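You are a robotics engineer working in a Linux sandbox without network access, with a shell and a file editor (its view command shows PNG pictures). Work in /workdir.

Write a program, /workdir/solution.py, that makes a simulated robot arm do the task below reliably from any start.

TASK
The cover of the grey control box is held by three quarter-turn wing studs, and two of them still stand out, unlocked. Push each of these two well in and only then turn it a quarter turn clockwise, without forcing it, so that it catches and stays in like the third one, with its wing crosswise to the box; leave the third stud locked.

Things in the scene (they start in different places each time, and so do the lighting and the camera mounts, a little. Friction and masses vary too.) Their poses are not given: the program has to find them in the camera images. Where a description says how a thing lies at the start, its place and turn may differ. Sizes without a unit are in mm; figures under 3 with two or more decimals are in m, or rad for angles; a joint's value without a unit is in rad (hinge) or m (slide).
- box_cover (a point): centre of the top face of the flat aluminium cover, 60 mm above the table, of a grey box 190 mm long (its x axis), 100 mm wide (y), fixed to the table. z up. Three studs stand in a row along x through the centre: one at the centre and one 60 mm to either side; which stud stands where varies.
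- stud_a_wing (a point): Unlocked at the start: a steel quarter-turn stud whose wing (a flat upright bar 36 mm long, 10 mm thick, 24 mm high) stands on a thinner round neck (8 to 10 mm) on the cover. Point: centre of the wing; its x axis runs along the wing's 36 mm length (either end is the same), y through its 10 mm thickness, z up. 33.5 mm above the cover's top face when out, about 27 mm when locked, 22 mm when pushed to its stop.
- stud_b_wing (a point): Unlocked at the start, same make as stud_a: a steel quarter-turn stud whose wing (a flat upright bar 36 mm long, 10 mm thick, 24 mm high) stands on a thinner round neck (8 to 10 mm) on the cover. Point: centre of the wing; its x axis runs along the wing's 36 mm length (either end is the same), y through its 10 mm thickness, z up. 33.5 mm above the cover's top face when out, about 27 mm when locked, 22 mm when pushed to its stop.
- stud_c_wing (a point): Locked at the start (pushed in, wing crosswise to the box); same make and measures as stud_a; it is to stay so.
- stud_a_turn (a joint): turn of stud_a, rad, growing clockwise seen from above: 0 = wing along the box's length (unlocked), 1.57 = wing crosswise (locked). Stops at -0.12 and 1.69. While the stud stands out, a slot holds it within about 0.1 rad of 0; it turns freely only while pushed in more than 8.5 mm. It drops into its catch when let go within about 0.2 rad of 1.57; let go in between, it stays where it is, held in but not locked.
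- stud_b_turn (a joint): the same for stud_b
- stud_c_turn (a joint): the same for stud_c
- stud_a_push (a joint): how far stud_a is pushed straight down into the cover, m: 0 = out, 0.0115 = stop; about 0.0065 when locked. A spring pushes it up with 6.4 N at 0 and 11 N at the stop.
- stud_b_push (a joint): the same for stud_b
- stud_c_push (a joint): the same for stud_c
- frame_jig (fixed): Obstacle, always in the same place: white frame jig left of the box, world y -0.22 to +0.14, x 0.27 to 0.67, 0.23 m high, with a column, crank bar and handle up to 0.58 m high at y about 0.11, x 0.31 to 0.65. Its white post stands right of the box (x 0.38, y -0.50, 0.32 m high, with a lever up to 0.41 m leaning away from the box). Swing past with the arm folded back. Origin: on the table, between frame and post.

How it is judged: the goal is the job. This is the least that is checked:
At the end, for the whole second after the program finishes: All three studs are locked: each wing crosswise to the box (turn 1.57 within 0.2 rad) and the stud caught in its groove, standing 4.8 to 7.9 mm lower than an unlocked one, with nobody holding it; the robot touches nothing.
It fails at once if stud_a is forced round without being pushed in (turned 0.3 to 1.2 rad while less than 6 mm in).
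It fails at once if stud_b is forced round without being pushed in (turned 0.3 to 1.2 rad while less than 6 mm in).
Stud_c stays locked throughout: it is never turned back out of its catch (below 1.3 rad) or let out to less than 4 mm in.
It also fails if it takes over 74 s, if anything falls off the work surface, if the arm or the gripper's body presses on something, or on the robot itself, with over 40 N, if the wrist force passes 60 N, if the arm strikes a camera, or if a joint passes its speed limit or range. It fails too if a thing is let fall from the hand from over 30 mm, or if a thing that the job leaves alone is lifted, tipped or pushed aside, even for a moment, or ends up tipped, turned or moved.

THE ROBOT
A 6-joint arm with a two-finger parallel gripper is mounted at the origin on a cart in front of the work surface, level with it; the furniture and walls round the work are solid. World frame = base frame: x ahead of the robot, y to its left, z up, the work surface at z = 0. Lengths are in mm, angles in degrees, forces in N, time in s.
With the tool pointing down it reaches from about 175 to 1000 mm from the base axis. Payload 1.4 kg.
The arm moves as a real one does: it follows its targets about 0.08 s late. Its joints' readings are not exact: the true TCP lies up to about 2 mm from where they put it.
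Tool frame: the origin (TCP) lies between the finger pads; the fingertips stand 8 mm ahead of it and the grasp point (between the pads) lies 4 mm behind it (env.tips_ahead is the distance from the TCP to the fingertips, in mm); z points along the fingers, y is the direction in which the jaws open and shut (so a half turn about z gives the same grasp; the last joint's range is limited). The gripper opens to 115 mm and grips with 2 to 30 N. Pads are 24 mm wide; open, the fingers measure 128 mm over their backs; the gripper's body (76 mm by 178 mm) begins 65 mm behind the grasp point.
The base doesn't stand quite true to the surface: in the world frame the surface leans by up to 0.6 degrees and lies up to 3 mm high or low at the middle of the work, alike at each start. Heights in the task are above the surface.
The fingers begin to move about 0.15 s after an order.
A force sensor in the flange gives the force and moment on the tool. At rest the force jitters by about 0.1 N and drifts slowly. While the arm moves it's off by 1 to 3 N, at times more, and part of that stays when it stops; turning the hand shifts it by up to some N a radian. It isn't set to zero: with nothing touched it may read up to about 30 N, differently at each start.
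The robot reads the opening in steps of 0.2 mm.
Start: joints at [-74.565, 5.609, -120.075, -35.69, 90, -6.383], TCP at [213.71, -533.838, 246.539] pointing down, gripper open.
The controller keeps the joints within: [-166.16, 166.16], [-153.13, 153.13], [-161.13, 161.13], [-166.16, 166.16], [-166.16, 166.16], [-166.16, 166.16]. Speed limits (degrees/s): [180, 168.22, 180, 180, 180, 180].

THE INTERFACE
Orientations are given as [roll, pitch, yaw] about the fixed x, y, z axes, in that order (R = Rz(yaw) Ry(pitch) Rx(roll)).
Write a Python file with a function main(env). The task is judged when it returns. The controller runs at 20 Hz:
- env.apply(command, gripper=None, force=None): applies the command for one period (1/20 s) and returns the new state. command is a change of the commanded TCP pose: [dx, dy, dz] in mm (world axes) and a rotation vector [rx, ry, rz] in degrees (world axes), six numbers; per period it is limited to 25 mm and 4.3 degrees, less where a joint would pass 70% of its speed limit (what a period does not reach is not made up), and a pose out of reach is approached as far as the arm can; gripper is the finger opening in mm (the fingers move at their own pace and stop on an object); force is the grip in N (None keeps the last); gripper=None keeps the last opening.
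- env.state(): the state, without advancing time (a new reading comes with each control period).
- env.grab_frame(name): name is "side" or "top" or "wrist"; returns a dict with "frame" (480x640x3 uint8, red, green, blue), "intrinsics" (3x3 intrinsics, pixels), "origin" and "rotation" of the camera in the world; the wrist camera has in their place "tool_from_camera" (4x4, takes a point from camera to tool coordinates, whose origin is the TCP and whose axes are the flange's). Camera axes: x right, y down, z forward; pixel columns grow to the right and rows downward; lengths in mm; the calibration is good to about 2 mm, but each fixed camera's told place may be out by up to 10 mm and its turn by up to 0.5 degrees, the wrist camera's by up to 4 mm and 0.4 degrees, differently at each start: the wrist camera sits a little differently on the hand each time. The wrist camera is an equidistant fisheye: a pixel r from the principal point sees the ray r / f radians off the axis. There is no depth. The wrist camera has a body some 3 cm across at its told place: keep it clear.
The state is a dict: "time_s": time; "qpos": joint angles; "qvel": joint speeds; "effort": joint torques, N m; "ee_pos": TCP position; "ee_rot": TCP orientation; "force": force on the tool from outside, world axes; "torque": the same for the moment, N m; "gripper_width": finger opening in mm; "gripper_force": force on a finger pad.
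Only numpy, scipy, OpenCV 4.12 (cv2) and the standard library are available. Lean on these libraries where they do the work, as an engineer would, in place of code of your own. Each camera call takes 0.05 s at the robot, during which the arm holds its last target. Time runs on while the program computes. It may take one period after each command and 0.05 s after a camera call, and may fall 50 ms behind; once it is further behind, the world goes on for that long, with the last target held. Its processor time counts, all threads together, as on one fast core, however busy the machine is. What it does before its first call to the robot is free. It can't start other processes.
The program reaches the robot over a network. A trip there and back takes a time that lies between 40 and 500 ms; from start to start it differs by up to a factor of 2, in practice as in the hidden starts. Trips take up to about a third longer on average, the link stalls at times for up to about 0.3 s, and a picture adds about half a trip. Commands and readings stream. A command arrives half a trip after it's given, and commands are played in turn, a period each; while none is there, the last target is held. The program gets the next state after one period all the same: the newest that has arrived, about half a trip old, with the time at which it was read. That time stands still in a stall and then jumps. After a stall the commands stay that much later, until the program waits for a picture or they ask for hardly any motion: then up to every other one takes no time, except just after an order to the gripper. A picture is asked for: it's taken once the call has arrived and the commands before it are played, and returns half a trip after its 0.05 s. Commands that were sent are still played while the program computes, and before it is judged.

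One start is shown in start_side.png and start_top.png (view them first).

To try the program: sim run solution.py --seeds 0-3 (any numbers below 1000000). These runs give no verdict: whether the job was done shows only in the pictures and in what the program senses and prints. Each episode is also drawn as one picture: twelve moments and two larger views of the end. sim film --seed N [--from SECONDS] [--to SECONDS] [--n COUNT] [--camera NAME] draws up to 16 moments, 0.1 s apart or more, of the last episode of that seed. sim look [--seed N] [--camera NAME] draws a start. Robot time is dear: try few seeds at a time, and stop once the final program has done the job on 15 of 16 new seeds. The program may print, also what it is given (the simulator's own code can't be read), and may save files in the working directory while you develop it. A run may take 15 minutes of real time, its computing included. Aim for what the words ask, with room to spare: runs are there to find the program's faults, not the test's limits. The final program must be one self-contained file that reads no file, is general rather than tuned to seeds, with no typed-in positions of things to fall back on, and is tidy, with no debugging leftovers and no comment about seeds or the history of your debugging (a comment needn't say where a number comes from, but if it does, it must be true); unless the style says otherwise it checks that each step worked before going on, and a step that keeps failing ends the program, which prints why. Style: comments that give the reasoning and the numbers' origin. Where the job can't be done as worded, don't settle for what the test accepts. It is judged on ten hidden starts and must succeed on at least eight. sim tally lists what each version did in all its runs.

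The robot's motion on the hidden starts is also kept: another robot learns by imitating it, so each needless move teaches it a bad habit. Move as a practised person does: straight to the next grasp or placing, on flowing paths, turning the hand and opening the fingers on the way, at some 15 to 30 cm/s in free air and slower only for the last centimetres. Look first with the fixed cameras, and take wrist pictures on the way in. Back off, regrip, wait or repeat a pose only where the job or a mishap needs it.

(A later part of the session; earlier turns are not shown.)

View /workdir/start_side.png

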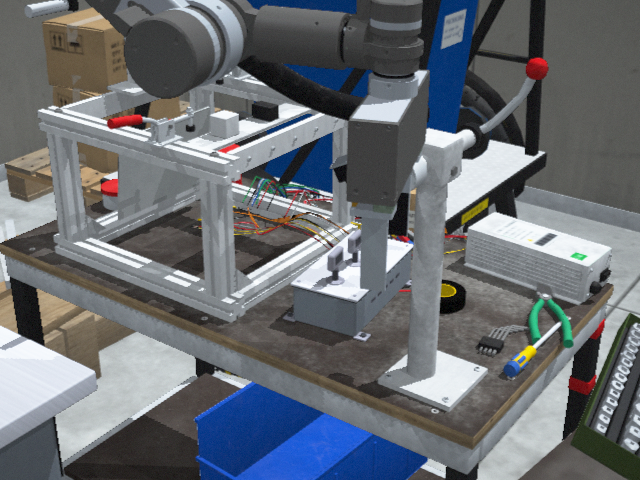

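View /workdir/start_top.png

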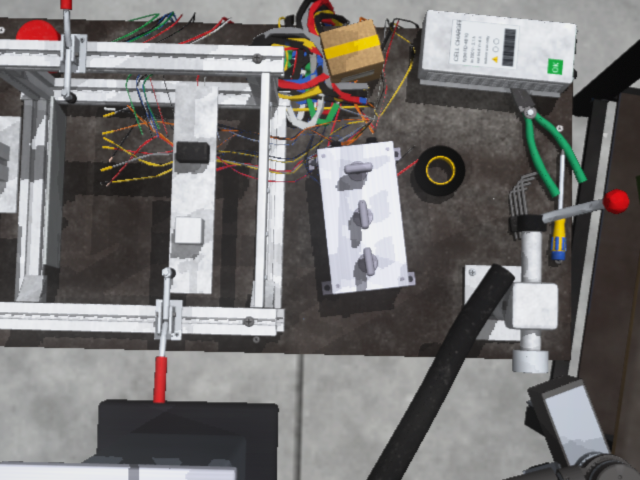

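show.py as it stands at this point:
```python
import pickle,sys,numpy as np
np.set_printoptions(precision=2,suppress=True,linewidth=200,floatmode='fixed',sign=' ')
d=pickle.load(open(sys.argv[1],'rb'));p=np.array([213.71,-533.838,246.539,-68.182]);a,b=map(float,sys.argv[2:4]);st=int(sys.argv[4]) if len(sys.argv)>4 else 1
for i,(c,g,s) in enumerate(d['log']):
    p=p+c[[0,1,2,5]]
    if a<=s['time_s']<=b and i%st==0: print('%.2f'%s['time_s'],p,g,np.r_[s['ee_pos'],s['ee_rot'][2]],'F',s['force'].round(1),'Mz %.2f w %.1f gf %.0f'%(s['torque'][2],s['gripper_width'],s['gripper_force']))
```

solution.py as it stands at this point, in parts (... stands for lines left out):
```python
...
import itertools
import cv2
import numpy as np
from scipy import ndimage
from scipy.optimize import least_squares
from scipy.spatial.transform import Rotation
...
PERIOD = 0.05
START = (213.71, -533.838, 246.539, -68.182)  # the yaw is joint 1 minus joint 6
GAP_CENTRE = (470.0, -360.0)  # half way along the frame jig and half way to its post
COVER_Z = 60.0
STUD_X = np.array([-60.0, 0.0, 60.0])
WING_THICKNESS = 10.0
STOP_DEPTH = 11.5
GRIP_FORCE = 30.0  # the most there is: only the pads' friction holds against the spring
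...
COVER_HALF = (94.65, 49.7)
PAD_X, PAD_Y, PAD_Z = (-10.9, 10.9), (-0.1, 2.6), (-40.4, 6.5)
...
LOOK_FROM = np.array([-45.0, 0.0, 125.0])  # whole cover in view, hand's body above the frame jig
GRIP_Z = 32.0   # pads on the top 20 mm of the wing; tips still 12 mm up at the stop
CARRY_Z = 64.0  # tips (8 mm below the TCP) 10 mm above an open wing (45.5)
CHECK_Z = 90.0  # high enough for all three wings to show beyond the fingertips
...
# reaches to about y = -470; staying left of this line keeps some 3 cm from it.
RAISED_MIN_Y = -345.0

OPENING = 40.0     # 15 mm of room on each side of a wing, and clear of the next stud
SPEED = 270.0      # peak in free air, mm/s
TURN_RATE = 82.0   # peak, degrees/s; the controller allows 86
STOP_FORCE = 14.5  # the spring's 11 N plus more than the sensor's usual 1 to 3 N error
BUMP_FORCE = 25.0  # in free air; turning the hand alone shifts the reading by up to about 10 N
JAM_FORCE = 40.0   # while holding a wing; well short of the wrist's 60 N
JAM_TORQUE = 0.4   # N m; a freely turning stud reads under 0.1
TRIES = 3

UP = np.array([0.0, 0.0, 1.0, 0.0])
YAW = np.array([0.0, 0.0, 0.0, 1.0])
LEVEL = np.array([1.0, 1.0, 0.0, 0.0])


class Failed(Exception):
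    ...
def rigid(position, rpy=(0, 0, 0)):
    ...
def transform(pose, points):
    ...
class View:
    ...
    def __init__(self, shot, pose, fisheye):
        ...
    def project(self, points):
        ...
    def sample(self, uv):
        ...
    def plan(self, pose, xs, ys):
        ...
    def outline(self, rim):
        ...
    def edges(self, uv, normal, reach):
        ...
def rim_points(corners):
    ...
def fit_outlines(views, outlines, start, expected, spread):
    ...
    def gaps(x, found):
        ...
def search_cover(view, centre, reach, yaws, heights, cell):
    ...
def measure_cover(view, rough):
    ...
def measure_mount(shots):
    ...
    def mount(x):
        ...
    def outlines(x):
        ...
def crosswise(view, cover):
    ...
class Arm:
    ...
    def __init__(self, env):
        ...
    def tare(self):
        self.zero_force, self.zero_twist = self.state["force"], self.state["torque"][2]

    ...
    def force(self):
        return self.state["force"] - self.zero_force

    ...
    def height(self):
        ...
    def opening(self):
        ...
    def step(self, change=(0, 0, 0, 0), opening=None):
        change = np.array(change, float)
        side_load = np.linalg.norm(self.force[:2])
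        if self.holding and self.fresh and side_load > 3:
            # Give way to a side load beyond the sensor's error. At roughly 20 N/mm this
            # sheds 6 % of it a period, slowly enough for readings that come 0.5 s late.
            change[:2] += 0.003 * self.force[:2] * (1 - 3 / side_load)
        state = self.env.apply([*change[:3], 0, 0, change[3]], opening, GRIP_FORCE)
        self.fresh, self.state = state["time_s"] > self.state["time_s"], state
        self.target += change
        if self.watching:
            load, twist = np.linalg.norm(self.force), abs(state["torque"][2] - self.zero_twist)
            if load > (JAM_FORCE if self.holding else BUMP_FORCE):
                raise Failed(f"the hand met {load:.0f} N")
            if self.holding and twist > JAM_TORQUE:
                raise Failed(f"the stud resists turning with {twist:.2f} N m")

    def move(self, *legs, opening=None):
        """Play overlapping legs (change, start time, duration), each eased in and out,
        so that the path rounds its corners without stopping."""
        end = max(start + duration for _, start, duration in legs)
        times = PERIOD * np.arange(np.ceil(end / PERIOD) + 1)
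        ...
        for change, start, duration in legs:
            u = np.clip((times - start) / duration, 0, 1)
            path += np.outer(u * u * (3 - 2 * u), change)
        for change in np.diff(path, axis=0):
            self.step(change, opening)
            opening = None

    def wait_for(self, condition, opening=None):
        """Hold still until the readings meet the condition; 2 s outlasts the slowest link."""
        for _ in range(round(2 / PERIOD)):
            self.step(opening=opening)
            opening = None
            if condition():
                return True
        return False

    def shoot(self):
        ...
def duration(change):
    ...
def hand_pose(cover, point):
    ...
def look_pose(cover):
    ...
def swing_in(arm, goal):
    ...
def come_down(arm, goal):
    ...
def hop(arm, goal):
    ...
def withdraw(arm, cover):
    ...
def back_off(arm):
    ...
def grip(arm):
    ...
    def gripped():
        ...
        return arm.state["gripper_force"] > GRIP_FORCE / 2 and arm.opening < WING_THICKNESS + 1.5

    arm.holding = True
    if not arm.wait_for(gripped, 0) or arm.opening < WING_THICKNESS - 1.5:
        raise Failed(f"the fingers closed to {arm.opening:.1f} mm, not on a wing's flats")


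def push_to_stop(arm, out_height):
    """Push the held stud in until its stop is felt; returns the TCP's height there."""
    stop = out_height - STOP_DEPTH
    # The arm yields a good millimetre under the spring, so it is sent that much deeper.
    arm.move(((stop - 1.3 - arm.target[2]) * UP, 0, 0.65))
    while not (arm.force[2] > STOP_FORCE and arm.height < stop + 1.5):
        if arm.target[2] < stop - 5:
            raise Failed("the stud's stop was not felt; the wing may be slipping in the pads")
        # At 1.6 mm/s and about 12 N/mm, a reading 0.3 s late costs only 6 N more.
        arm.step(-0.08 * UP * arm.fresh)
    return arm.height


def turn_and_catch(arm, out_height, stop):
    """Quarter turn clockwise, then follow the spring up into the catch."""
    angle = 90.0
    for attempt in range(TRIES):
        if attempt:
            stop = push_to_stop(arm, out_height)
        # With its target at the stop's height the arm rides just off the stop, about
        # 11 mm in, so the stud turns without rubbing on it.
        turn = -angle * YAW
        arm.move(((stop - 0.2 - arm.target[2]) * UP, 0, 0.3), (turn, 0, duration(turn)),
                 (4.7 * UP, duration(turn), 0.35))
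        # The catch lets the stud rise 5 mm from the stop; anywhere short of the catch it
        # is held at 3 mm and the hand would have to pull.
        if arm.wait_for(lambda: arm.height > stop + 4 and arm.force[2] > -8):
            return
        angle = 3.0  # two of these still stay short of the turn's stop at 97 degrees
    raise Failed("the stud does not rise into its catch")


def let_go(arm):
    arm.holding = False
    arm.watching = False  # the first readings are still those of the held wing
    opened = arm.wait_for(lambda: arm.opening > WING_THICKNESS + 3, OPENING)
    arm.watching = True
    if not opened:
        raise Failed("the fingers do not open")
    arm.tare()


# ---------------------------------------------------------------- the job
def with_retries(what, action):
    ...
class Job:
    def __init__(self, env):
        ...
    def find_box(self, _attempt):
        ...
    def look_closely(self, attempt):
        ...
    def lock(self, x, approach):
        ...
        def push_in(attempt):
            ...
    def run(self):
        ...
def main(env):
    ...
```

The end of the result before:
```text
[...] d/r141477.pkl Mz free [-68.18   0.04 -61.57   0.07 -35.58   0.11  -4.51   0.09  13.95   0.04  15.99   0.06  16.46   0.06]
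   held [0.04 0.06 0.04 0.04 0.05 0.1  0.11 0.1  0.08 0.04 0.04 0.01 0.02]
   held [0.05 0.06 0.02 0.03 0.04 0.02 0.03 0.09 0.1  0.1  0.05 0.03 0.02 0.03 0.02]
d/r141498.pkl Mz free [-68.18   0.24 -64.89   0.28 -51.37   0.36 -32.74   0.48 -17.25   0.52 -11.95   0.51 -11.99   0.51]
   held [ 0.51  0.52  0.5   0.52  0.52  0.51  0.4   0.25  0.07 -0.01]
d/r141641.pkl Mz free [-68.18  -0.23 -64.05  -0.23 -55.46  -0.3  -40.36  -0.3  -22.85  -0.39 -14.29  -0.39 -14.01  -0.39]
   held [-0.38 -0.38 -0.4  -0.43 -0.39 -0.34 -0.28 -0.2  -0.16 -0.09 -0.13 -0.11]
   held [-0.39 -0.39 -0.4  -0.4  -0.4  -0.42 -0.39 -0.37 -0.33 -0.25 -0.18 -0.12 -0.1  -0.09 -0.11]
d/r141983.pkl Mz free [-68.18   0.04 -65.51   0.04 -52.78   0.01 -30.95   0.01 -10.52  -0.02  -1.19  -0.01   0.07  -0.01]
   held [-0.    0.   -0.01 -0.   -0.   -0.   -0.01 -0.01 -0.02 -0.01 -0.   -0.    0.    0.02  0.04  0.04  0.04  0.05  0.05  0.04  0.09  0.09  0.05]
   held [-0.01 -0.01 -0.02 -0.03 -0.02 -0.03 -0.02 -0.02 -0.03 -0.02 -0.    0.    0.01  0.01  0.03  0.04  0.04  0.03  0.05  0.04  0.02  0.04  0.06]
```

```bash
cd /workdir; python3 show.py d/r140525.pkl 5 11.3 2; echo; python3 show.py d/r140525.pkl 13 18 3
```

```text
5.02 [ 478.36 -374.24   84.13    5.76] None [ 478.60 -374.47   89.85    5.76] F [-3.80 -1.00  7.30] Mz 0.00 w 9.9 gf 30
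5.13 [ 478.35 -374.23   81.29    5.76] None [ 478.58 -374.46   87.61    5.76] F [-4.10 -2.10  7.80] Mz 0.00 w 9.9 gf 30
5.21 [ 478.33 -374.22   78.86    5.76] None [ 478.57 -374.48   85.38    5.76] F [-4.20 -0.90  8.80] Mz -0.01 w 9.9 gf 30
5.33 [ 478.31 -374.21   77.38    5.76] None [ 478.56 -374.51   81.98    5.76] F [-4.40 -0.60  9.50] Mz -0.01 w 9.9 gf 30
5.42 [ 478.29 -374.19   77.09    5.76] None [ 478.56 -374.53   79.72    5.76] F [-4.70 -0.40 10.60] Mz -0.00 w 9.9 gf 30
5.53 [ 478.27 -374.18   76.93    5.76] None [ 478.54 -374.53   78.54    5.76] F [-4.70 -0.30 11.10] Mz -0.01 w 9.9 gf 30
5.63 [ 478.25 -374.16   76.77    5.76] None [ 478.55 -374.53   78.42    5.76] F [-5.30 -0.50 10.50] Mz -0.00 w 9.9 gf 30
5.73 [ 478.23 -374.14   76.61    5.76] None [ 478.54 -374.53   78.43    5.76] F [-4.90 -0.40 11.10] Mz -0.01 w 9.9 gf 30
5.83 [ 478.20 -374.13   76.45    5.76] None [ 478.54 -374.53   78.41    5.76] F [-5.20 -0.30 10.90] Mz 0.01 w 9.9 gf 30
5.93 [ 478.18 -374.11   76.29    5.76] None [ 478.56 -374.55   78.36    5.76] F [-6.60  0.80 13.20] Mz -0.00 w 9.9 gf 30
6.03 [ 478.15 -374.08   76.13    5.76] None [ 478.56 -374.55   78.35    5.76] F [-7.10  1.20 14.40] Mz -0.01 w 9.9 gf 30
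6.12 [ 478.11 -374.05   75.97    5.76] None [ 478.58 -374.57   78.34    5.76] F [-7.90  2.10 16.00] Mz 0.01 w 9.9 gf 30
6.23 [ 478.07 -374.02   76.54    4.80] None [ 478.59 -374.58   78.33    5.76] F [-8.40  2.90 17.30] Mz -0.00 w 9.9 gf 30
6.33 [ 478.03 -373.98   77.58    2.09] None [ 478.59 -374.57   78.33    5.56] F [-8.50  3.40 18.00] Mz 0.01 w 9.9 gf 30
6.43 [ 477.98 -373.95   78.14   -2.12] None [ 478.55 -374.55   78.37    3.80] F [-5.80 -0.10 13.60] Mz -0.01 w 9.9 gf 30
6.53 [ 477.96 -373.93   78.14   -7.60] None [ 478.52 -374.55   78.80    0.85] F [-3.80 -2.90 10.00] Mz 0.01 w 9.9 gf 30
6.62 [ 477.94 -373.93   78.14  -14.11] None [ 478.52 -374.61   79.25   -3.31] F [-4.20 -2.80 10.00] Mz 0.03 w 9.9 gf 30
6.72 [ 477.93 -373.92   78.14  -21.39] None [ 478.51 -374.67   79.33   -9.52] F [-4.30 -2.90 11.00] Mz 0.02 w 9.9 gf 30
6.83 [ 477.91 -373.91   78.14  -29.22] None [ 478.49 -374.74   79.36  -16.25] F [-4.80 -4.10 10.30] Mz 0.04 w 9.9 gf 30
6.92 [ 477.89 -373.91   78.14  -37.34] None [ 478.46 -374.83   79.38  -23.70] F [-4.20 -4.20 10.60] Mz 0.04 w 9.9 gf 30
7.03 [ 477.88 -373.91   78.14  -45.53] None [ 478.40 -374.91   79.39  -32.28] F [-4.10 -5.90 10.40] Mz 0.05 w 9.9 gf 30
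7.13 [ 477.87 -373.91   78.14  -53.52] None [ 478.35 -375.00   79.41  -40.43] F [-4.50 -5.00  9.70] Mz 0.06 w 9.9 gf 30
7.22 [ 477.85 -373.91   78.14  -61.09] None [ 478.28 -375.06   79.41  -47.87] F [-3.20 -6.00 11.10] Mz 0.05 w 9.9 gf 30
7.22 [ 477.85 -373.91   78.14  -67.99] None [ 478.28 -375.06   79.41  -47.87] F [-3.20 -6.00 11.10] Mz 0.05 w 9.9 gf 30
7.43 [ 477.85 -373.91   78.14  -73.97] None [ 478.17 -375.15   79.40  -60.51] F [-6.20 -5.70 10.80] Mz 0.05 w 9.9 gf 30
7.53 [ 477.82 -373.91   78.14  -78.80] None [ 478.15 -375.16   79.39  -62.03] F [-6.10 -5.30 10.60] Mz 0.07 w 9.9 gf 30
7.62 [ 477.80 -373.92   78.14  -82.24] None [ 478.09 -375.19   79.38  -67.73] F [-6.10 -5.60  9.70] Mz 0.07 w 9.9 gf 30
7.73 [ 477.77 -373.92   78.14  -84.03] None [ 478.03 -375.22   79.36  -74.06] F [-7.30 -4.90 10.20] Mz 0.08 w 9.9 gf 30
7.83 [ 477.73 -373.92   78.44  -84.24] None [ 477.98 -375.23   79.33  -78.79] F [-7.90 -4.50 10.50] Mz 0.07 w 9.9 gf 30
7.93 [ 477.70 -373.92   80.06  -84.24] None [ 477.94 -375.24   79.32  -82.12] F [-7.80 -5.10 10.80] Mz 0.05 w 9.9 gf 30
8.03 [ 477.66 -373.92   81.97  -84.24] None [ 477.92 -375.24   79.31  -83.72] F [-8.00 -5.00 11.20] Mz 0.06 w 9.9 gf 30
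8.13 [ 477.62 -373.92   82.84  -84.24] None [ 477.90 -375.23   79.54  -84.15] F [-7.20 -5.50 10.30] Mz 0.06 w 9.9 gf 30
8.22 [ 477.59 -373.92   82.84  -84.24] None [ 477.89 -375.21   80.79  -84.18] F [-6.30 -5.70  9.80] Mz 0.04 w 9.9 gf 30
8.28 [ 477.57 -373.92   82.84  -84.24] None [ 477.90 -375.21   82.00  -84.18] F [-6.10 -5.70  9.20] Mz 0.06 w 9.9 gf 30
8.28 [ 477.55 -373.92   82.84  -84.24] None [ 477.90 -375.21   82.00  -84.18] F [-6.10 -5.70  9.20] Mz 0.06 w 9.9 gf 30
8.53 [ 477.55 -373.92   82.84  -84.24] None [ 477.71 -375.04   83.52  -84.19] F [  3.70 -13.50  -9.90] Mz 0.09 w 9.9 gf 30
8.63 [ 477.56 -373.96   82.84  -84.24] None [ 477.71 -375.05   83.52  -84.19] F [  3.60 -13.80  -9.90] Mz 0.10 w 9.9 gf 30
8.72 [ 477.57 -373.99   82.84  -84.24] None [ 477.71 -375.04   83.52  -84.19] F [  3.60 -13.30  -9.60] Mz 0.09 w 9.9 gf 30
8.83 [ 477.58 -374.02   82.84  -84.24] None [ 477.71 -375.04   83.52  -84.19] F [  3.70 -13.50  -9.80] Mz 0.08 w 9.9 gf 30
8.93 [ 477.59 -374.06   82.84  -84.24] None [ 477.72 -375.04   83.52  -84.19] F [  3.00 -13.10  -8.90] Mz 0.09 w 9.9 gf 30
9.03 [ 477.60 -374.09   82.84  -84.24] None [ 477.72 -375.05   83.52  -84.19] F [  2.70 -13.00  -8.20] Mz 0.09 w 9.9 gf 30
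9.12 [ 477.60 -374.12   82.84  -84.24] None [ 477.72 -375.04   83.51  -84.19] F [  3.10 -12.90  -8.00] Mz 0.08 w 9.9 gf 30
9.23 [ 477.61 -374.15   82.84  -84.24] None [ 477.72 -375.05   83.52  -84.19] F [  3.10 -13.10  -8.10] Mz 0.08 w 9.9 gf 30
9.32 [ 477.62 -374.18   82.84  -84.24] None [ 477.71 -375.06   83.51  -84.19] F [  3.20 -13.00  -8.00] Mz 0.07 w 9.9 gf 30
9.42 [ 477.63 -374.21   82.84  -84.24] None [ 477.71 -375.05   83.51  -84.20] F [  2.80 -12.40  -8.00] Mz 0.09 w 9.9 gf 30
9.53 [ 477.63 -374.24   82.84  -84.24] None [ 477.71 -375.06   83.51  -84.20] F [  3.00 -12.30  -8.00] Mz 0.08 w 9.9 gf 30
9.62 [ 477.64 -374.26   82.84  -84.24] None [ 477.71 -375.06   83.51  -84.20] F [  2.90 -12.50  -7.90] Mz 0.08 w 9.9 gf 30
9.73 [ 477.65 -374.29   82.84  -84.24] None [ 477.70 -375.05   83.51  -84.20] F [  2.90 -12.20  -7.70] Mz 0.09 w 9.9 gf 30
9.81 [ 477.65 -374.32   82.84  -84.24] None [ 477.71 -375.06   83.51  -84.20] F [  3.30 -12.40  -7.90] Mz 0.10 w 9.9 gf 30
9.93 [ 477.66 -374.33   82.84  -84.24] 40.0 [ 477.71 -375.06   83.50  -84.20] F [  2.50 -12.40  -6.80] Mz 0.10 w 9.9 gf 30
10.03 [ 477.66 -374.33   82.84  -84.24] None [ 477.71 -375.06   83.51  -84.20] F [  2.50 -11.60  -6.50] Mz 0.09 w 9.9 gf 30
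10.12 [ 477.66 -374.33   82.84  -84.24] None [ 477.71 -375.07   83.51  -84.20] F [  2.80 -11.70  -6.70] Mz 0.09 w 9.9 gf 30
10.22 [ 477.66 -374.33   83.74  -84.24] None [ 478.05 -374.16   83.24  -84.19] F [ 0.50 -5.00  0.50] Mz 0.07 w 19.7 gf 0
10.33 [ 477.66 -374.33   89.90  -84.00] None [ 477.97 -374.06   83.14  -84.19] F [ 0.40 -4.80  0.10] Mz 0.07 w 35.4 gf 0
10.43 [ 477.66 -374.33   99.54  -82.14] None [ 477.26 -373.39   83.75  -84.18] F [-0.00 -4.40 -0.90] Mz 0.05 w 39.3 gf 0
10.53 [ 478.18 -374.28  109.88  -78.65] None [ 476.80 -372.94   89.68  -83.39] F [-0.30 -5.40 -0.60] Mz 0.07 w 40.0 gf 0
10.63 [ 482.11 -373.88  118.13  -73.77] None [ 477.33 -373.45  102.55  -80.76] F [ 0.30 -4.50  0.60] Mz 0.06 w 40.0 gf 0
10.73 [ 489.33 -373.15  121.50  -67.75] None [ 478.91 -374.21  114.28  -76.83] F [-0.30 -5.20  1.40] Mz 0.06 w 40.0 gf 0
10.81 [ 499.19 -372.16  121.50  -60.82] None [ 482.41 -374.33  120.85  -72.99] F [-0.50 -4.00  1.80] Mz 0.06 w 40.0 gf 0
10.93 [ 511.03 -370.96  121.50  -53.23] None [ 492.69 -373.87  125.48  -65.19] F [ 0.20 -5.00  0.90] Mz 0.06 w 40.0 gf 0
11.03 [ 524.17 -369.64  121.50  -45.23] None [ 502.18 -372.69  124.78  -58.63] F [-0.90 -5.30  0.80] Mz 0.06 w 40.0 gf 0
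11.12 [ 537.96 -368.24  121.50  -37.04] None [ 514.21 -371.18  123.72  -50.91] F [-0.20 -5.00  0.10] Mz 0.05 w 40.0 gf 0
11.23 [ 551.74 -366.85  121.50  -28.93] None [ 528.83 -369.72  123.55  -42.17] F [ 1.20 -4.80  0.70] Mz 0.05 w 40.0 gf 0

13.13 [ 597.81 -362.27   82.27    5.76] None [ 597.90 -362.73   88.65    5.75] F [-5.90 -3.80  6.50] Mz -0.01 w 9.9 gf 30
13.28 [ 597.76 -362.26   78.28    5.76] None [ 597.89 -362.76   84.69    5.75] F [-6.30 -2.90  8.90] Mz -0.01 w 9.9 gf 30
13.42 [ 597.72 -362.25   76.53    5.76] None [ 597.88 -362.79   80.83    5.75] F [-7.40 -3.00 10.30] Mz -0.02 w 9.9 gf 30
13.57 [ 597.66 -362.23   76.29    5.76] None [ 597.88 -362.81   78.39    5.75] F [-7.80 -2.70 11.10] Mz -0.02 w 9.9 gf 30
13.72 [ 597.61 -362.21   76.05    5.76] None [ 597.88 -362.81   78.28    5.75] F [-7.80 -2.60 10.90] Mz -0.01 w 9.9 gf 30
13.88 [ 597.55 -362.20   75.81    5.76] None [ 597.87 -362.81   78.28    5.75] F [-8.30 -2.30 11.10] Mz -0.01 w 9.9 gf 30
14.03 [ 597.49 -362.18   75.57    5.76] None [ 597.87 -362.80   78.16    5.76] F [-8.30 -2.60 10.70] Mz -0.01 w 9.9 gf 30
14.18 [ 597.43 -362.16   75.33    5.76] None [ 597.86 -362.81   77.96    5.75] F [-8.30 -2.70 11.10] Mz -0.01 w 9.9 gf 30
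14.33 [ 597.37 -362.14   75.09    5.76] None [ 597.85 -362.80   77.76    5.76] F [-8.00 -2.40 11.30] Mz -0.02 w 9.9 gf 30
14.47 [ 597.31 -362.13   74.85    5.76] None [ 597.87 -362.81   77.64    5.76] F [-9.10 -1.80 13.10] Mz -0.01 w 9.9 gf 30
14.62 [ 597.24 -362.10   74.61    5.76] None [ 597.88 -362.82   77.62    5.76] F [-9.30 -1.40 13.70] Mz -0.02 w 9.9 gf 30
14.77 [ 597.17 -362.07   74.37    5.76] None [ 597.89 -362.83   77.61    5.76] F [-10.50  -0.80  15.30] Mz -0.02 w 9.9 gf 30
14.93 [ 597.08 -362.04   75.89    3.65] None [ 597.91 -362.84   77.60    5.76] F [-10.90  -0.10  16.70] Mz -0.01 w 9.9 gf 30
15.07 [ 597.00 -362.01   77.41   -2.12] None [ 597.84 -362.81   77.66    4.02] F [-6.90 -2.60 11.10] Mz 0.01 w 9.9 gf 30
15.23 [ 596.96 -362.00   77.41  -10.74] None [ 597.85 -362.86   79.01   -1.66] F [-6.00 -4.40 10.30] Mz 0.01 w 9.9 gf 30
15.38 [ 596.92 -361.99   77.41  -21.39] None [ 597.84 -362.94   79.28   -9.51] F [-6.40 -5.50 10.30] Mz 0.02 w 9.9 gf 30
15.53 [ 596.88 -361.99   77.41  -33.26] None [ 597.81 -363.06   79.32  -20.51] F [-5.30 -6.40 10.10] Mz 0.05 w 9.9 gf 30
15.67 [ 596.85 -362.00   77.41  -45.53] None [ 597.76 -363.16   79.34  -30.92] F [-4.80 -7.00 10.10] Mz 0.05 w 9.9 gf 30
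15.82 [ 596.82 -362.01   77.41  -57.37] None [ 597.68 -363.30   79.35  -43.14] F [-6.40 -6.80  9.90] Mz 0.05 w 9.9 gf 30
15.98 [ 596.77 -362.02   77.41  -67.99] None [ 597.57 -363.42   79.33  -56.36] F [-7.20 -7.60  9.60] Mz 0.07 w 9.9 gf 30
16.13 [ 596.72 -362.02   77.41  -76.55] None [ 597.47 -363.50   79.29  -67.06] F [-7.90 -6.60 10.30] Mz 0.08 w 9.9 gf 30
16.27 [ 596.67 -362.03   77.41  -82.24] None [ 597.37 -363.53   79.24  -75.35] F [-7.40 -5.90 10.30] Mz 0.06 w 9.9 gf 30
16.43 [ 596.62 -362.03   77.41  -84.24] None [ 597.29 -363.55   79.19  -81.44] F [-7.50 -5.90 10.10] Mz 0.04 w 9.9 gf 30
16.57 [ 596.57 -362.04   79.33  -84.24] None [ 597.24 -363.55   79.17  -83.98] F [-7.50 -5.90  9.60] Mz 0.05 w 9.9 gf 30
16.73 [ 596.52 -362.04   81.88  -84.24] None [ 597.23 -363.54   80.39  -84.19] F [-7.00 -6.80  9.60] Mz 0.06 w 9.9 gf 30
16.88 [ 596.48 -362.05   82.11  -84.24] 40.0 [ 596.96 -363.34   82.80  -84.20] F [  5.80 -15.50 -12.80] Mz 0.07 w 9.9 gf 30
17.02 [ 596.48 -362.05   82.11  -84.24] None [ 596.95 -363.34   82.81  -84.21] F [  7.00 -15.30 -11.80] Mz 0.07 w 9.9 gf 30
17.18 [ 596.48 -362.05   82.84  -84.24] None [ 597.10 -362.15   82.48  -84.20] F [ 0.30 -4.90  0.50] Mz 0.07 w 19.7 gf 0
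17.32 [ 596.48 -362.05   92.34  -84.24] None [ 596.59 -361.78   82.14  -84.21] F [ 0.30 -4.40 -0.20] Mz 0.07 w 38.0 gf 0
17.48 [ 596.48 -361.57  108.74  -84.24] None [ 595.81 -361.29   89.20  -84.22] F [-0.00 -4.40 -1.00] Mz 0.07 w 40.0 gf 0
17.62 [ 596.48 -356.05  126.86  -84.24] None [ 595.92 -361.35  105.89  -84.25] F [-0.00 -4.80 -0.70] Mz 0.05 w 40.0 gf 0
17.78 [ 596.48 -348.68  141.54  -84.24] None [ 597.16 -357.58  127.58  -84.29] F [ 1.20 -5.80 -0.60] Mz 0.08 w 40.0 gf 0
17.93 [ 596.48 -345.00  147.58  -84.24] None [ 597.13 -349.54  142.83  -84.23] F [ 0.00 -4.60  0.20] Mz 0.07 w 40.0 gf 0
```

```bash
cd /workdir; python3 - <<'E'
s=open('solution.py').read()
def rep(a,b):
    global s
    assert s.count(a)==1,a
    s=s.replace(a,b)
rep('''BUMP_FORCE = 25.0  # in free air; turning the hand alone shifts the reading by up to about 10 N
''','''BUMP_FORCE = 30.0  # in free air; a quarter turn of the hand alone can shift the reading by 10 N
''')
rep('''JAM_TORQUE = 0.4   # N m; a freely turning stud reads under 0.1
''','''JAM_TORQUE = 0.3   # N m; a freely turning stud needs less than 0.1
TORQUE_DRIFT = 0.015  # N m a degree of hand turn; the sensor's zero was seen to move by 0.01
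''')
rep('''        self.zero_force, self.zero_twist = self.state["force"], self.state["torque"][2]
''','''        self.zero = self.state
''')
rep('''self.state["force"] - self.zero_force''','''self.state["force"] - self.zero["force"]''')
rep('''        if self.watching:
            load, twist = np.linalg.norm(self.force), abs(state["torque"][2] - self.zero_twist)
            if load > (JAM_FORCE if self.holding else BUMP_FORCE):
                raise Failed(f"the hand met {load:.0f} N")
            if self.holding and twist > JAM_TORQUE:
                raise Failed(f"the stud resists turning with {twist:.2f} N m")
''','''        if self.watching:
            self.check_load()

    def check_load(self):
        load = np.linalg.norm(self.force)
        if load > (JAM_FORCE if self.holding else BUMP_FORCE):
            raise Failed(f"the hand met {load:.0f} N")
        twist = abs(self.state["torque"][2] - self.zero["torque"][2])
        turned = abs(self.state["ee_rot"][2] - self.zero["ee_rot"][2])
        if self.holding and twist > JAM_TORQUE + TORQUE_DRIFT * turned:
            raise Failed(f"the stud resists turning with {twist:.2f} N m")
''')
old=s[s.index("def push_to_stop"):s.index("def let_go")]
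rep(old,'''def push_to_stop(arm, out_height):
    """Push the held stud in until its stop is felt; returns the TCP's height there."""
    stop = out_height - STOP_DEPTH
    # Under the spring the arm yields by 1 mm close in and by 3 mm at long reach, so it is
    # sent the 1 mm deeper at once and feels its way for the rest.
    arm.move(((stop - 1 - arm.target[2]) * UP, 0, 0.65))
    while not (arm.force[2] > STOP_FORCE and arm.height < stop + 1.5):
        if arm.height < stop - 3:
            raise Failed("the stud's stop was not felt; the wing may be slipping in the pads")
        arm.creep(-UP)
    return arm.height


def rises_into_catch(arm, stop):
    """Follow the spring up. In its catch the stud rises 5 mm from the stop; anywhere short
    of the catch it is held at 3 mm, and the hand would have to pull."""
    while arm.height < stop + 3.8:
        if arm.force[2] < -10:
            return False
        arm.creep(UP)
    return True


def turn_and_catch(arm, out_height, stop):
    """Quarter turn clockwise with the stud right in, then ease it up into the catch."""
    # Should it miss, two small additions still stay short of the turn's stop at 97 degrees.
    for attempt, angle in enumerate((90.0, 3.0, 3.0)):
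        if attempt:
            stop = push_to_stop(arm, out_height)
        turn = -angle * YAW
        # The first 1.2 mm only take the load off the stop, so that the stud does not rub on it.
        arm.move((1.2 * UP, 0, 0.25), (turn, 0, duration(turn)), (4 * UP, duration(turn), 0.35))
        if rises_into_catch(arm, stop):
            return
    raise Failed("the stud does not rise into its catch")


''')
rep('''    def wait_for(''','''    def creep(self, direction):
        """One period of feeling the way, paused while the link stalls. At this pace and at
        most 12 N/mm, a reading that comes 0.3 s late costs under 10 N."""
        self.step(0.13 * direction * self.fresh)

    def wait_for(''')
open('solution.py','w').write(s)
E
cat > summ.py <<'E'
import pickle,sys,numpy as np
for p in sys.argv[1:]:
    L=[s for _,_,s in pickle.load(open(p,'rb'))['log']]
    g=np.array([s['gripper_force']>15 for s in L]);i=np.flatnonzero(np.diff(g.astype(int)))
    for a,b in zip(i[::2],i[1::2]):
        H=L[a+1:b+1];z=H[0]['ee_pos'][2]-np.array([s['ee_pos'][2] for s in H]);y=H[0]['ee_rot'][2]-np.array([s['ee_rot'][2] for s in H]);F=np.array([s['force'] for s in H])-L[a-1]['force']
        m=(y>1)&(y<80)
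        print(p,'reach %.0f held %.1fs max depth %.1f turn depth %.1f..%.1f Fz in turn %.0f release depth %.1f turn %.1f Fz %.0f..%.0f side %.0f'%(np.hypot(*H[0]['ee_pos'][:2]),H[-1]['time_s']-H[0]['time_s'],z.max(),z[m].min(),z[m].max(),np.median(F[m,2]),z[-1],y[-1],F[:,2].min(),F[:,2].max(),np.hypot(*F[:,:2].T).max()))
E
cat solution.py wrap.py > trial.py; sim run trial.py --seeds 23,25,22 | tee o.txt; python3 summ.py $(grep -o 'd/r.*pkl' o.txt)
```

```text
seed 23: ran (18.37 s, 0.25 s of it while the program computed)
  peaks (forces smoothed over 0.04 s; joint_speed as a share of its limit): {'wrist_N': 25.69, 'joint_speed': 0.45}
  printed:
    search [ 496.84 -329.92   60.      0.      0.    -12.  ] 0.99
    wings [-0.71  0.88 -0.53]
    fit [ 1.37  1.26  3.38  0.15 -0.05 -0.16] 0.99
    search [ 496.8  -323.04   60.      0.      0.    -11.  ] 0.86
    fit [ 496.44 -322.05   57.86   -0.18    0.14  -10.69] 0.95
    wings [-0.96  0.94 -0.93]
    wings [0.94 0.87 0.92]
    Both studs caught, and all three wings stand crosswise.
    d/r141498.pkl
seed 25: ran (18.05 s, 0.28 s of it while the program computed)
  peaks (forces smoothed over 0.04 s; joint_speed as a share of its limit): {'wrist_N': 22.99, 'joint_speed': 0.45}
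  printed:
    search [ 529.28 -373.88   60.      0.      0.      6.  ] 0.96
    wings [-0.85  0.66 -0.93]
    fit [2.53 3.71 0.67 0.02 0.19 0.12] 0.96
    search [ 538.11 -367.52   56.      0.      0.      6.  ] 0.93
    fit [ 538.03 -368.29   57.58   -0.1     0.07    5.76] 0.93
    wings [-0.98  0.82 -0.94]
    wings [0.81 0.94 0.93]
    Both studs caught, and all three wings stand crosswise.
    d/r140525.pkl
seed 22: ran (18.16 s, 0.23 s of it while the program computed)
  peaks (forces smoothed over 0.04 s; joint_speed as a share of its limit): {'wrist_N': 27.1, 'joint_speed': 0.45}
  printed:
    search [ 489.73 -343.85   60.      0.      0.     28.  ] 0.95
    wings [ 0.94 -0.98 -0.95]
    fit [ 2.11  1.34 -1.03  0.05 -0.06  0.16] 0.98
    search [ 493.23 -338.93   60.      0.      0.     28.  ] 0.9
    fit [ 493.35 -339.37   58.13   -0.07    0.14   27.95] 0.96
    wings [ 0.91 -0.96 -0.96]
    wings [0.96 0.91 0.88]
    Both studs caught, and all three wings stand crosswise.
    d/r142302.pkl
seed 22 drawn, picture: /workdir/pics/film_15_22.png
seed 23 drawn, picture: /workdir/pics/film_15_23.png
seed 25 drawn, picture: /workdir/pics/film_15_25.png
3 run
d/r141498.pkl reach 537 held 3.9s max depth 11.7 turn depth 11.6..11.7 Fz in turn 10 release depth 6.8 turn 89.9 Fz -4..21 side 16
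d/r141498.pkl reach 648 held 4.1s max depth 11.8 turn depth 11.7..11.7 Fz in turn 13 release depth 7.6 turn 89.9 Fz -8..18 side 15
d/r140525.pkl reach 608 held 4.0s max depth 11.7 turn depth 11.5..11.7 Fz in turn 10 release depth 6.8 turn 89.9 Fz -2..19 side 14
d/r140525.pkl reach 699 held 3.9s max depth 11.8 turn depth 11.7..11.8 Fz in turn 12 release depth 7.6 turn 89.9 Fz -10..18 side 15
d/r142302.pkl reach 599 held 4.1s max depth 11.7 turn depth 11.4..11.7 Fz in turn 10 release depth 6.7 turn 90.0 Fz 0..20 side 15
d/r142302.pkl reach 629 held 4.2s max depth 11.7 turn depth 11.6..11.7 Fz in turn 11 release depth 6.8 turn 89.9 Fz -6..22 side 17
```

```bash
cd /workdir; python3 show.py d/r140525.pkl 10.3 16.6 1 | awk 'NR<50 || NR>92'
```

```text
10.33 [ 597.31 -362.25  117.55    2.22] None [ 568.96 -365.58  123.29  -18.40] F [ 0.80 -4.50 -0.10] Mz 0.03 w 40.0 gf 0
10.38 [ 597.76 -362.21  114.95    3.75] None [ 574.81 -365.02  123.27  -14.82] F [ 1.20 -5.60  0.30] Mz 0.03 w 40.0 gf 0
10.43 [ 597.76 -362.21  111.94    4.87] None [ 580.18 -364.51  123.25  -11.44] F [-0.00 -4.60 -0.10] Mz 0.02 w 40.0 gf 0
10.47 [ 597.76 -362.21  108.66    5.55] None [ 584.22 -364.13  123.24   -8.78] F [ 0.20 -5.10  0.90] Mz 0.02 w 40.0 gf 0
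10.53 [ 597.76 -362.21  105.25    5.76] None [ 588.51 -363.73  123.22   -5.82] F [ 0.10 -5.90  0.40] Mz 0.02 w 40.0 gf 0
10.57 [ 597.76 -362.21  101.85    5.76] None [ 592.15 -363.45  123.09   -3.13] F [ 0.20 -5.40  0.20] Mz 0.01 w 40.0 gf 0
10.63 [ 597.76 -362.21   98.60    5.76] None [ 595.44 -363.27  122.32   -0.39] F [ 1.10 -5.00  1.30] Mz 0.01 w 40.0 gf 0
10.68 [ 597.76 -362.21   95.64    5.76] None [ 597.10 -363.02  120.61    1.59] F [ 0.20 -5.10  0.40] Mz 0.02 w 40.0 gf 0
10.73 [ 597.76 -362.21   93.11    5.76] None [ 597.89 -362.95  118.22    3.20] F [ 0.90 -5.40  1.80] Mz 0.00 w 40.0 gf 0
10.78 [ 597.76 -362.21   91.15    5.76] None [ 598.04 -362.98  115.32    4.39] F [ 1.20 -4.90  1.60] Mz 0.02 w 40.0 gf 0
10.81 [ 597.76 -362.21   89.90    5.76] None [ 598.08 -363.00  113.80    4.84] F [ 0.90 -4.40  2.00] Mz 0.02 w 40.0 gf 0
10.87 [ 597.76 -362.21   89.50    5.76] None [ 598.06 -362.98  109.89    5.45] F [ 1.00 -5.50  1.90] Mz 0.02 w 40.0 gf 0
10.93 [ 597.76 -362.21   89.50    5.76] 0 [ 597.88 -362.85  104.74    5.66] F [ 1.30 -5.30  0.90] Mz 0.01 w 40.0 gf 0
10.97 [ 597.76 -362.21   89.50    5.76] None [ 597.70 -362.71  101.37    5.70] F [ 1.30 -5.30  0.70] Mz 0.01 w 40.0 gf 0
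11.03 [ 597.76 -362.21   89.50    5.76] None [ 597.49 -362.55   97.50    5.71] F [ 0.60 -5.30  0.80] Mz 0.00 w 40.0 gf 0
11.08 [ 597.76 -362.21   89.50    5.76] None [ 597.30 -362.42   93.59    5.72] F [ 1.00 -5.50 -0.10] Mz 0.01 w 40.0 gf 0
11.12 [ 597.76 -362.21   89.50    5.76] None [ 597.22 -362.35   91.39    5.72] F [ 1.00 -4.90  0.40] Mz 0.00 w 40.0 gf 0
11.18 [ 597.76 -362.21   89.50    5.76] None [ 597.19 -362.24   89.30    5.72] F [ 1.20 -5.40  0.90] Mz 0.03 w 40.0 gf 0
11.23 [ 597.76 -362.21   89.50    5.76] None [ 597.23 -362.16   88.54    5.73] F [ 1.10 -4.80  0.70] Mz 0.01 w 40.0 gf 0
11.28 [ 597.76 -362.21   89.50    5.76] None [ 597.36 -362.16   88.59    5.74] F [ 0.90 -4.80  1.00] Mz 0.01 w 40.0 gf 0
11.32 [ 597.76 -362.21   89.50    5.76] None [ 597.41 -362.13   88.60    5.74] F [ 0.90 -4.50  0.40] Mz 0.00 w 40.0 gf 0
11.38 [ 597.76 -362.21   89.50    5.76] None [ 597.46 -362.09   88.66    5.75] F [ 0.90 -5.10  0.90] Mz 0.01 w 36.5 gf 0
11.43 [ 597.76 -362.21   89.50    5.76] None [ 597.52 -362.08   88.80    5.75] F [ 1.00 -5.00  0.70] Mz 0.01 w 30.3 gf 0
11.47 [ 597.76 -362.21   89.50    5.76] None [ 597.56 -362.08   88.97    5.75] F [ 1.00 -4.80  0.80] Mz 0.02 w 22.8 gf 0
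11.53 [ 597.76 -362.21   89.50    5.76] None [ 597.60 -362.09   89.12    5.76] F [ 0.90 -5.40  0.90] Mz 0.01 w 15.0 gf 0
11.58 [ 597.76 -362.21   89.50    5.76] None [ 597.64 -362.50   89.31    5.75] F [  6.50 -11.90  -5.80] Mz 0.02 w 9.9 gf 30
11.62 [ 597.77 -362.22   89.29    5.76] None [ 597.65 -362.53   89.34    5.75] F [  6.50 -11.60  -9.60] Mz 0.01 w 9.9 gf 30
11.68 [ 597.78 -362.24   88.69    5.76] None [ 597.65 -362.52   89.33    5.75] F [  6.30 -11.40  -9.50] Mz 0.02 w 9.9 gf 30
11.72 [ 597.79 -362.25   87.79    5.76] None [ 597.65 -362.53   89.33    5.75] F [  6.50 -11.30  -9.20] Mz 0.02 w 9.9 gf 30
11.78 [ 597.80 -362.26   86.64    5.76] None [ 597.65 -362.53   89.33    5.75] F [  6.50 -11.30  -9.20] Mz 0.01 w 9.9 gf 30
11.82 [ 597.81 -362.27   85.31    5.76] None [ 597.65 -362.53   89.32    5.75] F [  6.80 -11.50  -9.20] Mz 0.02 w 9.9 gf 30
11.86 [ 597.82 -362.29   83.89    5.76] None [ 597.65 -362.53   89.33    5.75] F [  6.40 -11.40  -9.40] Mz 0.02 w 9.9 gf 30
11.93 [ 597.84 -362.30   82.43    5.76] None [ 597.65 -362.53   89.33    5.75] F [  6.60 -11.70  -9.40] Mz 0.01 w 9.9 gf 30
11.98 [ 597.85 -362.31   81.00    5.76] None [ 597.71 -362.58   89.28    5.75] F [ 3.40 -9.60 -4.00] Mz 0.01 w 9.9 gf 30
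12.02 [ 597.85 -362.32   79.68    5.76] None [ 597.81 -362.65   89.21    5.75] F [-0.70 -6.70  1.80] Mz 0.02 w 9.9 gf 30
12.08 [ 597.85 -362.32   78.53    5.76] None [ 597.88 -362.72   88.66    5.75] F [-5.20 -3.80  6.70] Mz -0.01 w 9.9 gf 30
12.13 [ 597.84 -362.32   77.62    5.76] None [ 597.91 -362.73   87.68    5.75] F [-6.40 -3.50  7.10] Mz -0.02 w 9.9 gf 30
12.18 [ 597.83 -362.32   77.02    5.76] None [ 597.90 -362.75   86.55    5.75] F [-6.40 -2.90  7.70] Mz 0.00 w 9.9 gf 30
12.22 [ 597.81 -362.31   76.81    5.76] None [ 597.89 -362.76   85.03    5.75] F [-7.00 -2.90  8.60] Mz -0.03 w 9.9 gf 30
12.28 [ 597.80 -362.31   76.68    5.76] None [ 597.90 -362.77   83.23    5.75] F [-7.10 -3.00  9.10] Mz -0.01 w 9.9 gf 30
12.33 [ 597.78 -362.31   76.55    5.76] None [ 597.91 -362.79   81.81    5.75] F [-7.80 -3.10  9.40] Mz -0.03 w 9.9 gf 30
12.37 [ 597.77 -362.30   76.42    5.76] None [ 597.90 -362.80   80.96    5.75] F [-7.30 -3.10 10.20] Mz -0.01 w 9.9 gf 30
12.43 [ 597.75 -362.30   76.29    5.76] None [ 597.89 -362.81   79.70    5.75] F [-7.90 -2.80 10.00] Mz -0.02 w 9.9 gf 30
12.48 [ 597.73 -362.29   76.16    5.76] None [ 597.89 -362.81   78.85    5.75] F [-7.90 -3.10 11.00] Mz -0.02 w 9.9 gf 30
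12.53 [ 597.71 -362.29   76.03    5.76] None [ 597.90 -362.82   78.53    5.75] F [-8.00 -2.40 11.20] Mz -0.01 w 9.9 gf 30
12.58 [ 597.70 -362.29   75.90    5.76] None [ 597.89 -362.82   78.31    5.75] F [-8.20 -2.80 11.30] Mz -0.00 w 9.9 gf 30
12.63 [ 597.68 -362.28   75.77    5.76] None [ 597.89 -362.82   78.22    5.76] F [-8.30 -2.70 11.40] Mz -0.01 w 9.9 gf 30
12.68 [ 597.66 -362.28   75.64    5.76] None [ 597.88 -362.82   78.13    5.76] F [-8.00 -2.70 11.30] Mz -0.00 w 9.9 gf 30
12.72 [ 597.64 -362.27   75.51    5.76] None [ 597.88 -362.82   78.03    5.76] F [-7.90 -2.50 11.10] Mz -0.01 w 9.9 gf 30
14.93 [ 596.69 -362.13   77.31  -84.24] None [ 597.28 -363.61   77.61  -84.01] F [-8.80 -4.70 12.50] Mz 0.06 w 9.9 gf 30
14.96 [ 596.67 -362.13   78.16  -84.24] None [ 597.26 -363.61   77.62  -84.09] F [-8.60 -5.10 11.80] Mz 0.08 w 9.9 gf 30
15.03 [ 596.65 -362.13   78.93  -84.24] None [ 597.25 -363.60   77.89  -84.17] F [-7.70 -4.90 10.10] Mz 0.06 w 9.9 gf 30
15.07 [ 596.63 -362.13   79.48  -84.24] None [ 597.23 -363.59   78.42  -84.19] F [-7.20 -5.10 10.30] Mz 0.06 w 9.9 gf 30
15.12 [ 596.62 -362.13   79.67  -84.24] None [ 597.23 -363.59   79.06  -84.19] F [-7.00 -5.50  9.60] Mz 0.06 w 9.9 gf 30
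15.18 [ 596.60 -362.13   79.80  -84.24] None [ 597.24 -363.58   80.11  -84.19] F [-7.30 -5.40  9.70] Mz 0.06 w 9.9 gf 30
15.23 [ 596.59 -362.13   79.93  -84.24] None [ 597.25 -363.58   81.01  -84.19] F [-7.50 -5.30  9.20] Mz 0.05 w 9.9 gf 30
15.28 [ 596.57 -362.13   80.06  -84.24] None [ 597.24 -363.57   81.42  -84.19] F [-7.00 -5.20  9.10] Mz 0.07 w 9.9 gf 30
15.33 [ 596.57 -362.13   80.06  -84.24] 40.0 [ 597.23 -363.56   81.66  -84.19] F [-7.20 -5.30  8.60] Mz 0.06 w 9.9 gf 30
15.38 [ 596.57 -362.13   80.06  -84.24] None [ 597.23 -363.56   81.72  -84.19] F [-6.90 -5.60  8.90] Mz 0.06 w 9.9 gf 30
15.43 [ 596.57 -362.13   80.06  -84.24] None [ 597.23 -363.56   81.75  -84.19] F [-6.80 -5.50  8.80] Mz 0.05 w 9.9 gf 30
15.47 [ 596.57 -362.13   80.06  -84.24] None [ 597.23 -363.56   81.76  -84.19] F [-6.60 -5.60  9.00] Mz 0.05 w 9.9 gf 30
15.53 [ 596.57 -362.13   80.06  -84.24] None [ 597.31 -363.49   81.77  -84.19] F [-4.20 -6.10  7.60] Mz 0.07 w 10.2 gf 6
15.57 [ 596.57 -362.13   80.06  -84.24] None [ 597.59 -362.51   81.36  -84.18] F [-0.10 -4.70 -0.30] Mz 0.05 w 13.3 gf 0
15.63 [ 596.57 -362.13   80.82  -84.24] None [ 597.28 -362.30   81.06  -84.19] F [-0.10 -4.50 -0.00] Mz 0.07 w 21.0 gf 0
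15.67 [ 596.57 -362.13   82.96  -84.24] None [ 597.18 -362.20   80.98  -84.20] F [ 0.60 -4.40  0.30] Mz 0.06 w 25.9 gf 0
15.73 [ 596.57 -362.13   86.29  -84.24] None [ 597.03 -362.10   80.82  -84.21] F [ 0.60 -4.20  1.00] Mz 0.05 w 35.4 gf 0
15.78 [ 596.57 -362.13   90.61  -84.24] None [ 596.78 -361.92   80.62  -84.21] F [ 0.30 -4.60  0.50] Mz 0.07 w 38.5 gf 0
15.82 [ 596.57 -362.13   95.72  -84.24] None [ 596.49 -361.70   80.73  -84.21] F [ 0.20 -4.50 -0.20] Mz 0.06 w 39.1 gf 0
15.88 [ 596.57 -362.13  101.42  -84.24] None [ 595.96 -361.30   82.91  -84.22] F [ 0.30 -4.30 -0.30] Mz 0.07 w 39.8 gf 0
15.93 [ 596.57 -361.65  107.52  -84.24] None [ 595.81 -361.20   85.94  -84.22] F [ 0.60 -4.20 -0.50] Mz 0.05 w 40.0 gf 0
15.98 [ 596.57 -360.35  113.82  -84.24] None [ 595.73 -361.14   91.95  -84.22] F [-0.10 -5.70 -1.20] Mz 0.08 w 40.0 gf 0
16.02 [ 596.57 -358.43  120.12  -84.24] None [ 595.76 -361.16   96.09  -84.22] F [ 0.20 -4.70 -0.60] Mz 0.06 w 40.0 gf 0
16.07 [ 596.57 -356.10  126.22  -84.24] None [ 595.93 -361.29  104.15  -84.25] F [ 0.10 -5.00 -0.00] Mz 0.06 w 40.0 gf 0
16.13 [ 596.57 -353.57  131.92  -84.24] None [ 596.28 -360.83  112.67  -84.29] F [ 0.00 -5.60 -0.20] Mz 0.08 w 40.0 gf 0
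16.18 [ 596.57 -351.03  137.03  -84.24] None [ 596.73 -359.62  119.94  -84.30] F [ 0.50 -5.10 -0.10] Mz 0.07 w 40.0 gf 0
16.23 [ 596.57 -348.70  141.35  -84.24] None [ 597.19 -357.69  126.88  -84.30] F [ 0.70 -5.20  0.30] Mz 0.06 w 40.0 gf 0
16.27 [ 596.57 -346.78  144.68  -84.24] None [ 597.38 -355.63  132.11  -84.28] F [ 0.70 -4.70  0.20] Mz 0.07 w 40.0 gf 0
16.32 [ 596.57 -345.48  146.82  -84.24] None [ 597.37 -352.82  137.52  -84.26] F [-0.10 -5.00  0.30] Mz 0.06 w 40.0 gf 0
16.38 [ 596.57 -345.00  147.58  -84.24] None [ 597.21 -349.62  142.67  -84.24] F [-0.50 -4.50 -0.00] Mz 0.07 w 40.0 gf 0
16.43 [ 596.57 -345.00  147.58  -84.24] None [ 597.11 -347.64  145.54  -84.22] F [ 0.40 -4.50  0.00] Mz 0.05 w 40.0 gf 0
16.46 [ 596.57 -345.00  147.58  -84.24] None [ 597.08 -346.38  147.33  -84.21] F [ 0.80 -4.30  0.10] Mz 0.08 w 40.0 gf 0
16.52 [ 596.57 -345.00  147.58  -84.24] None [ 597.09 -344.96  149.28  -84.19] F [ 0.30 -4.80  0.60] Mz 0.07 w 40.0 gf 0
```

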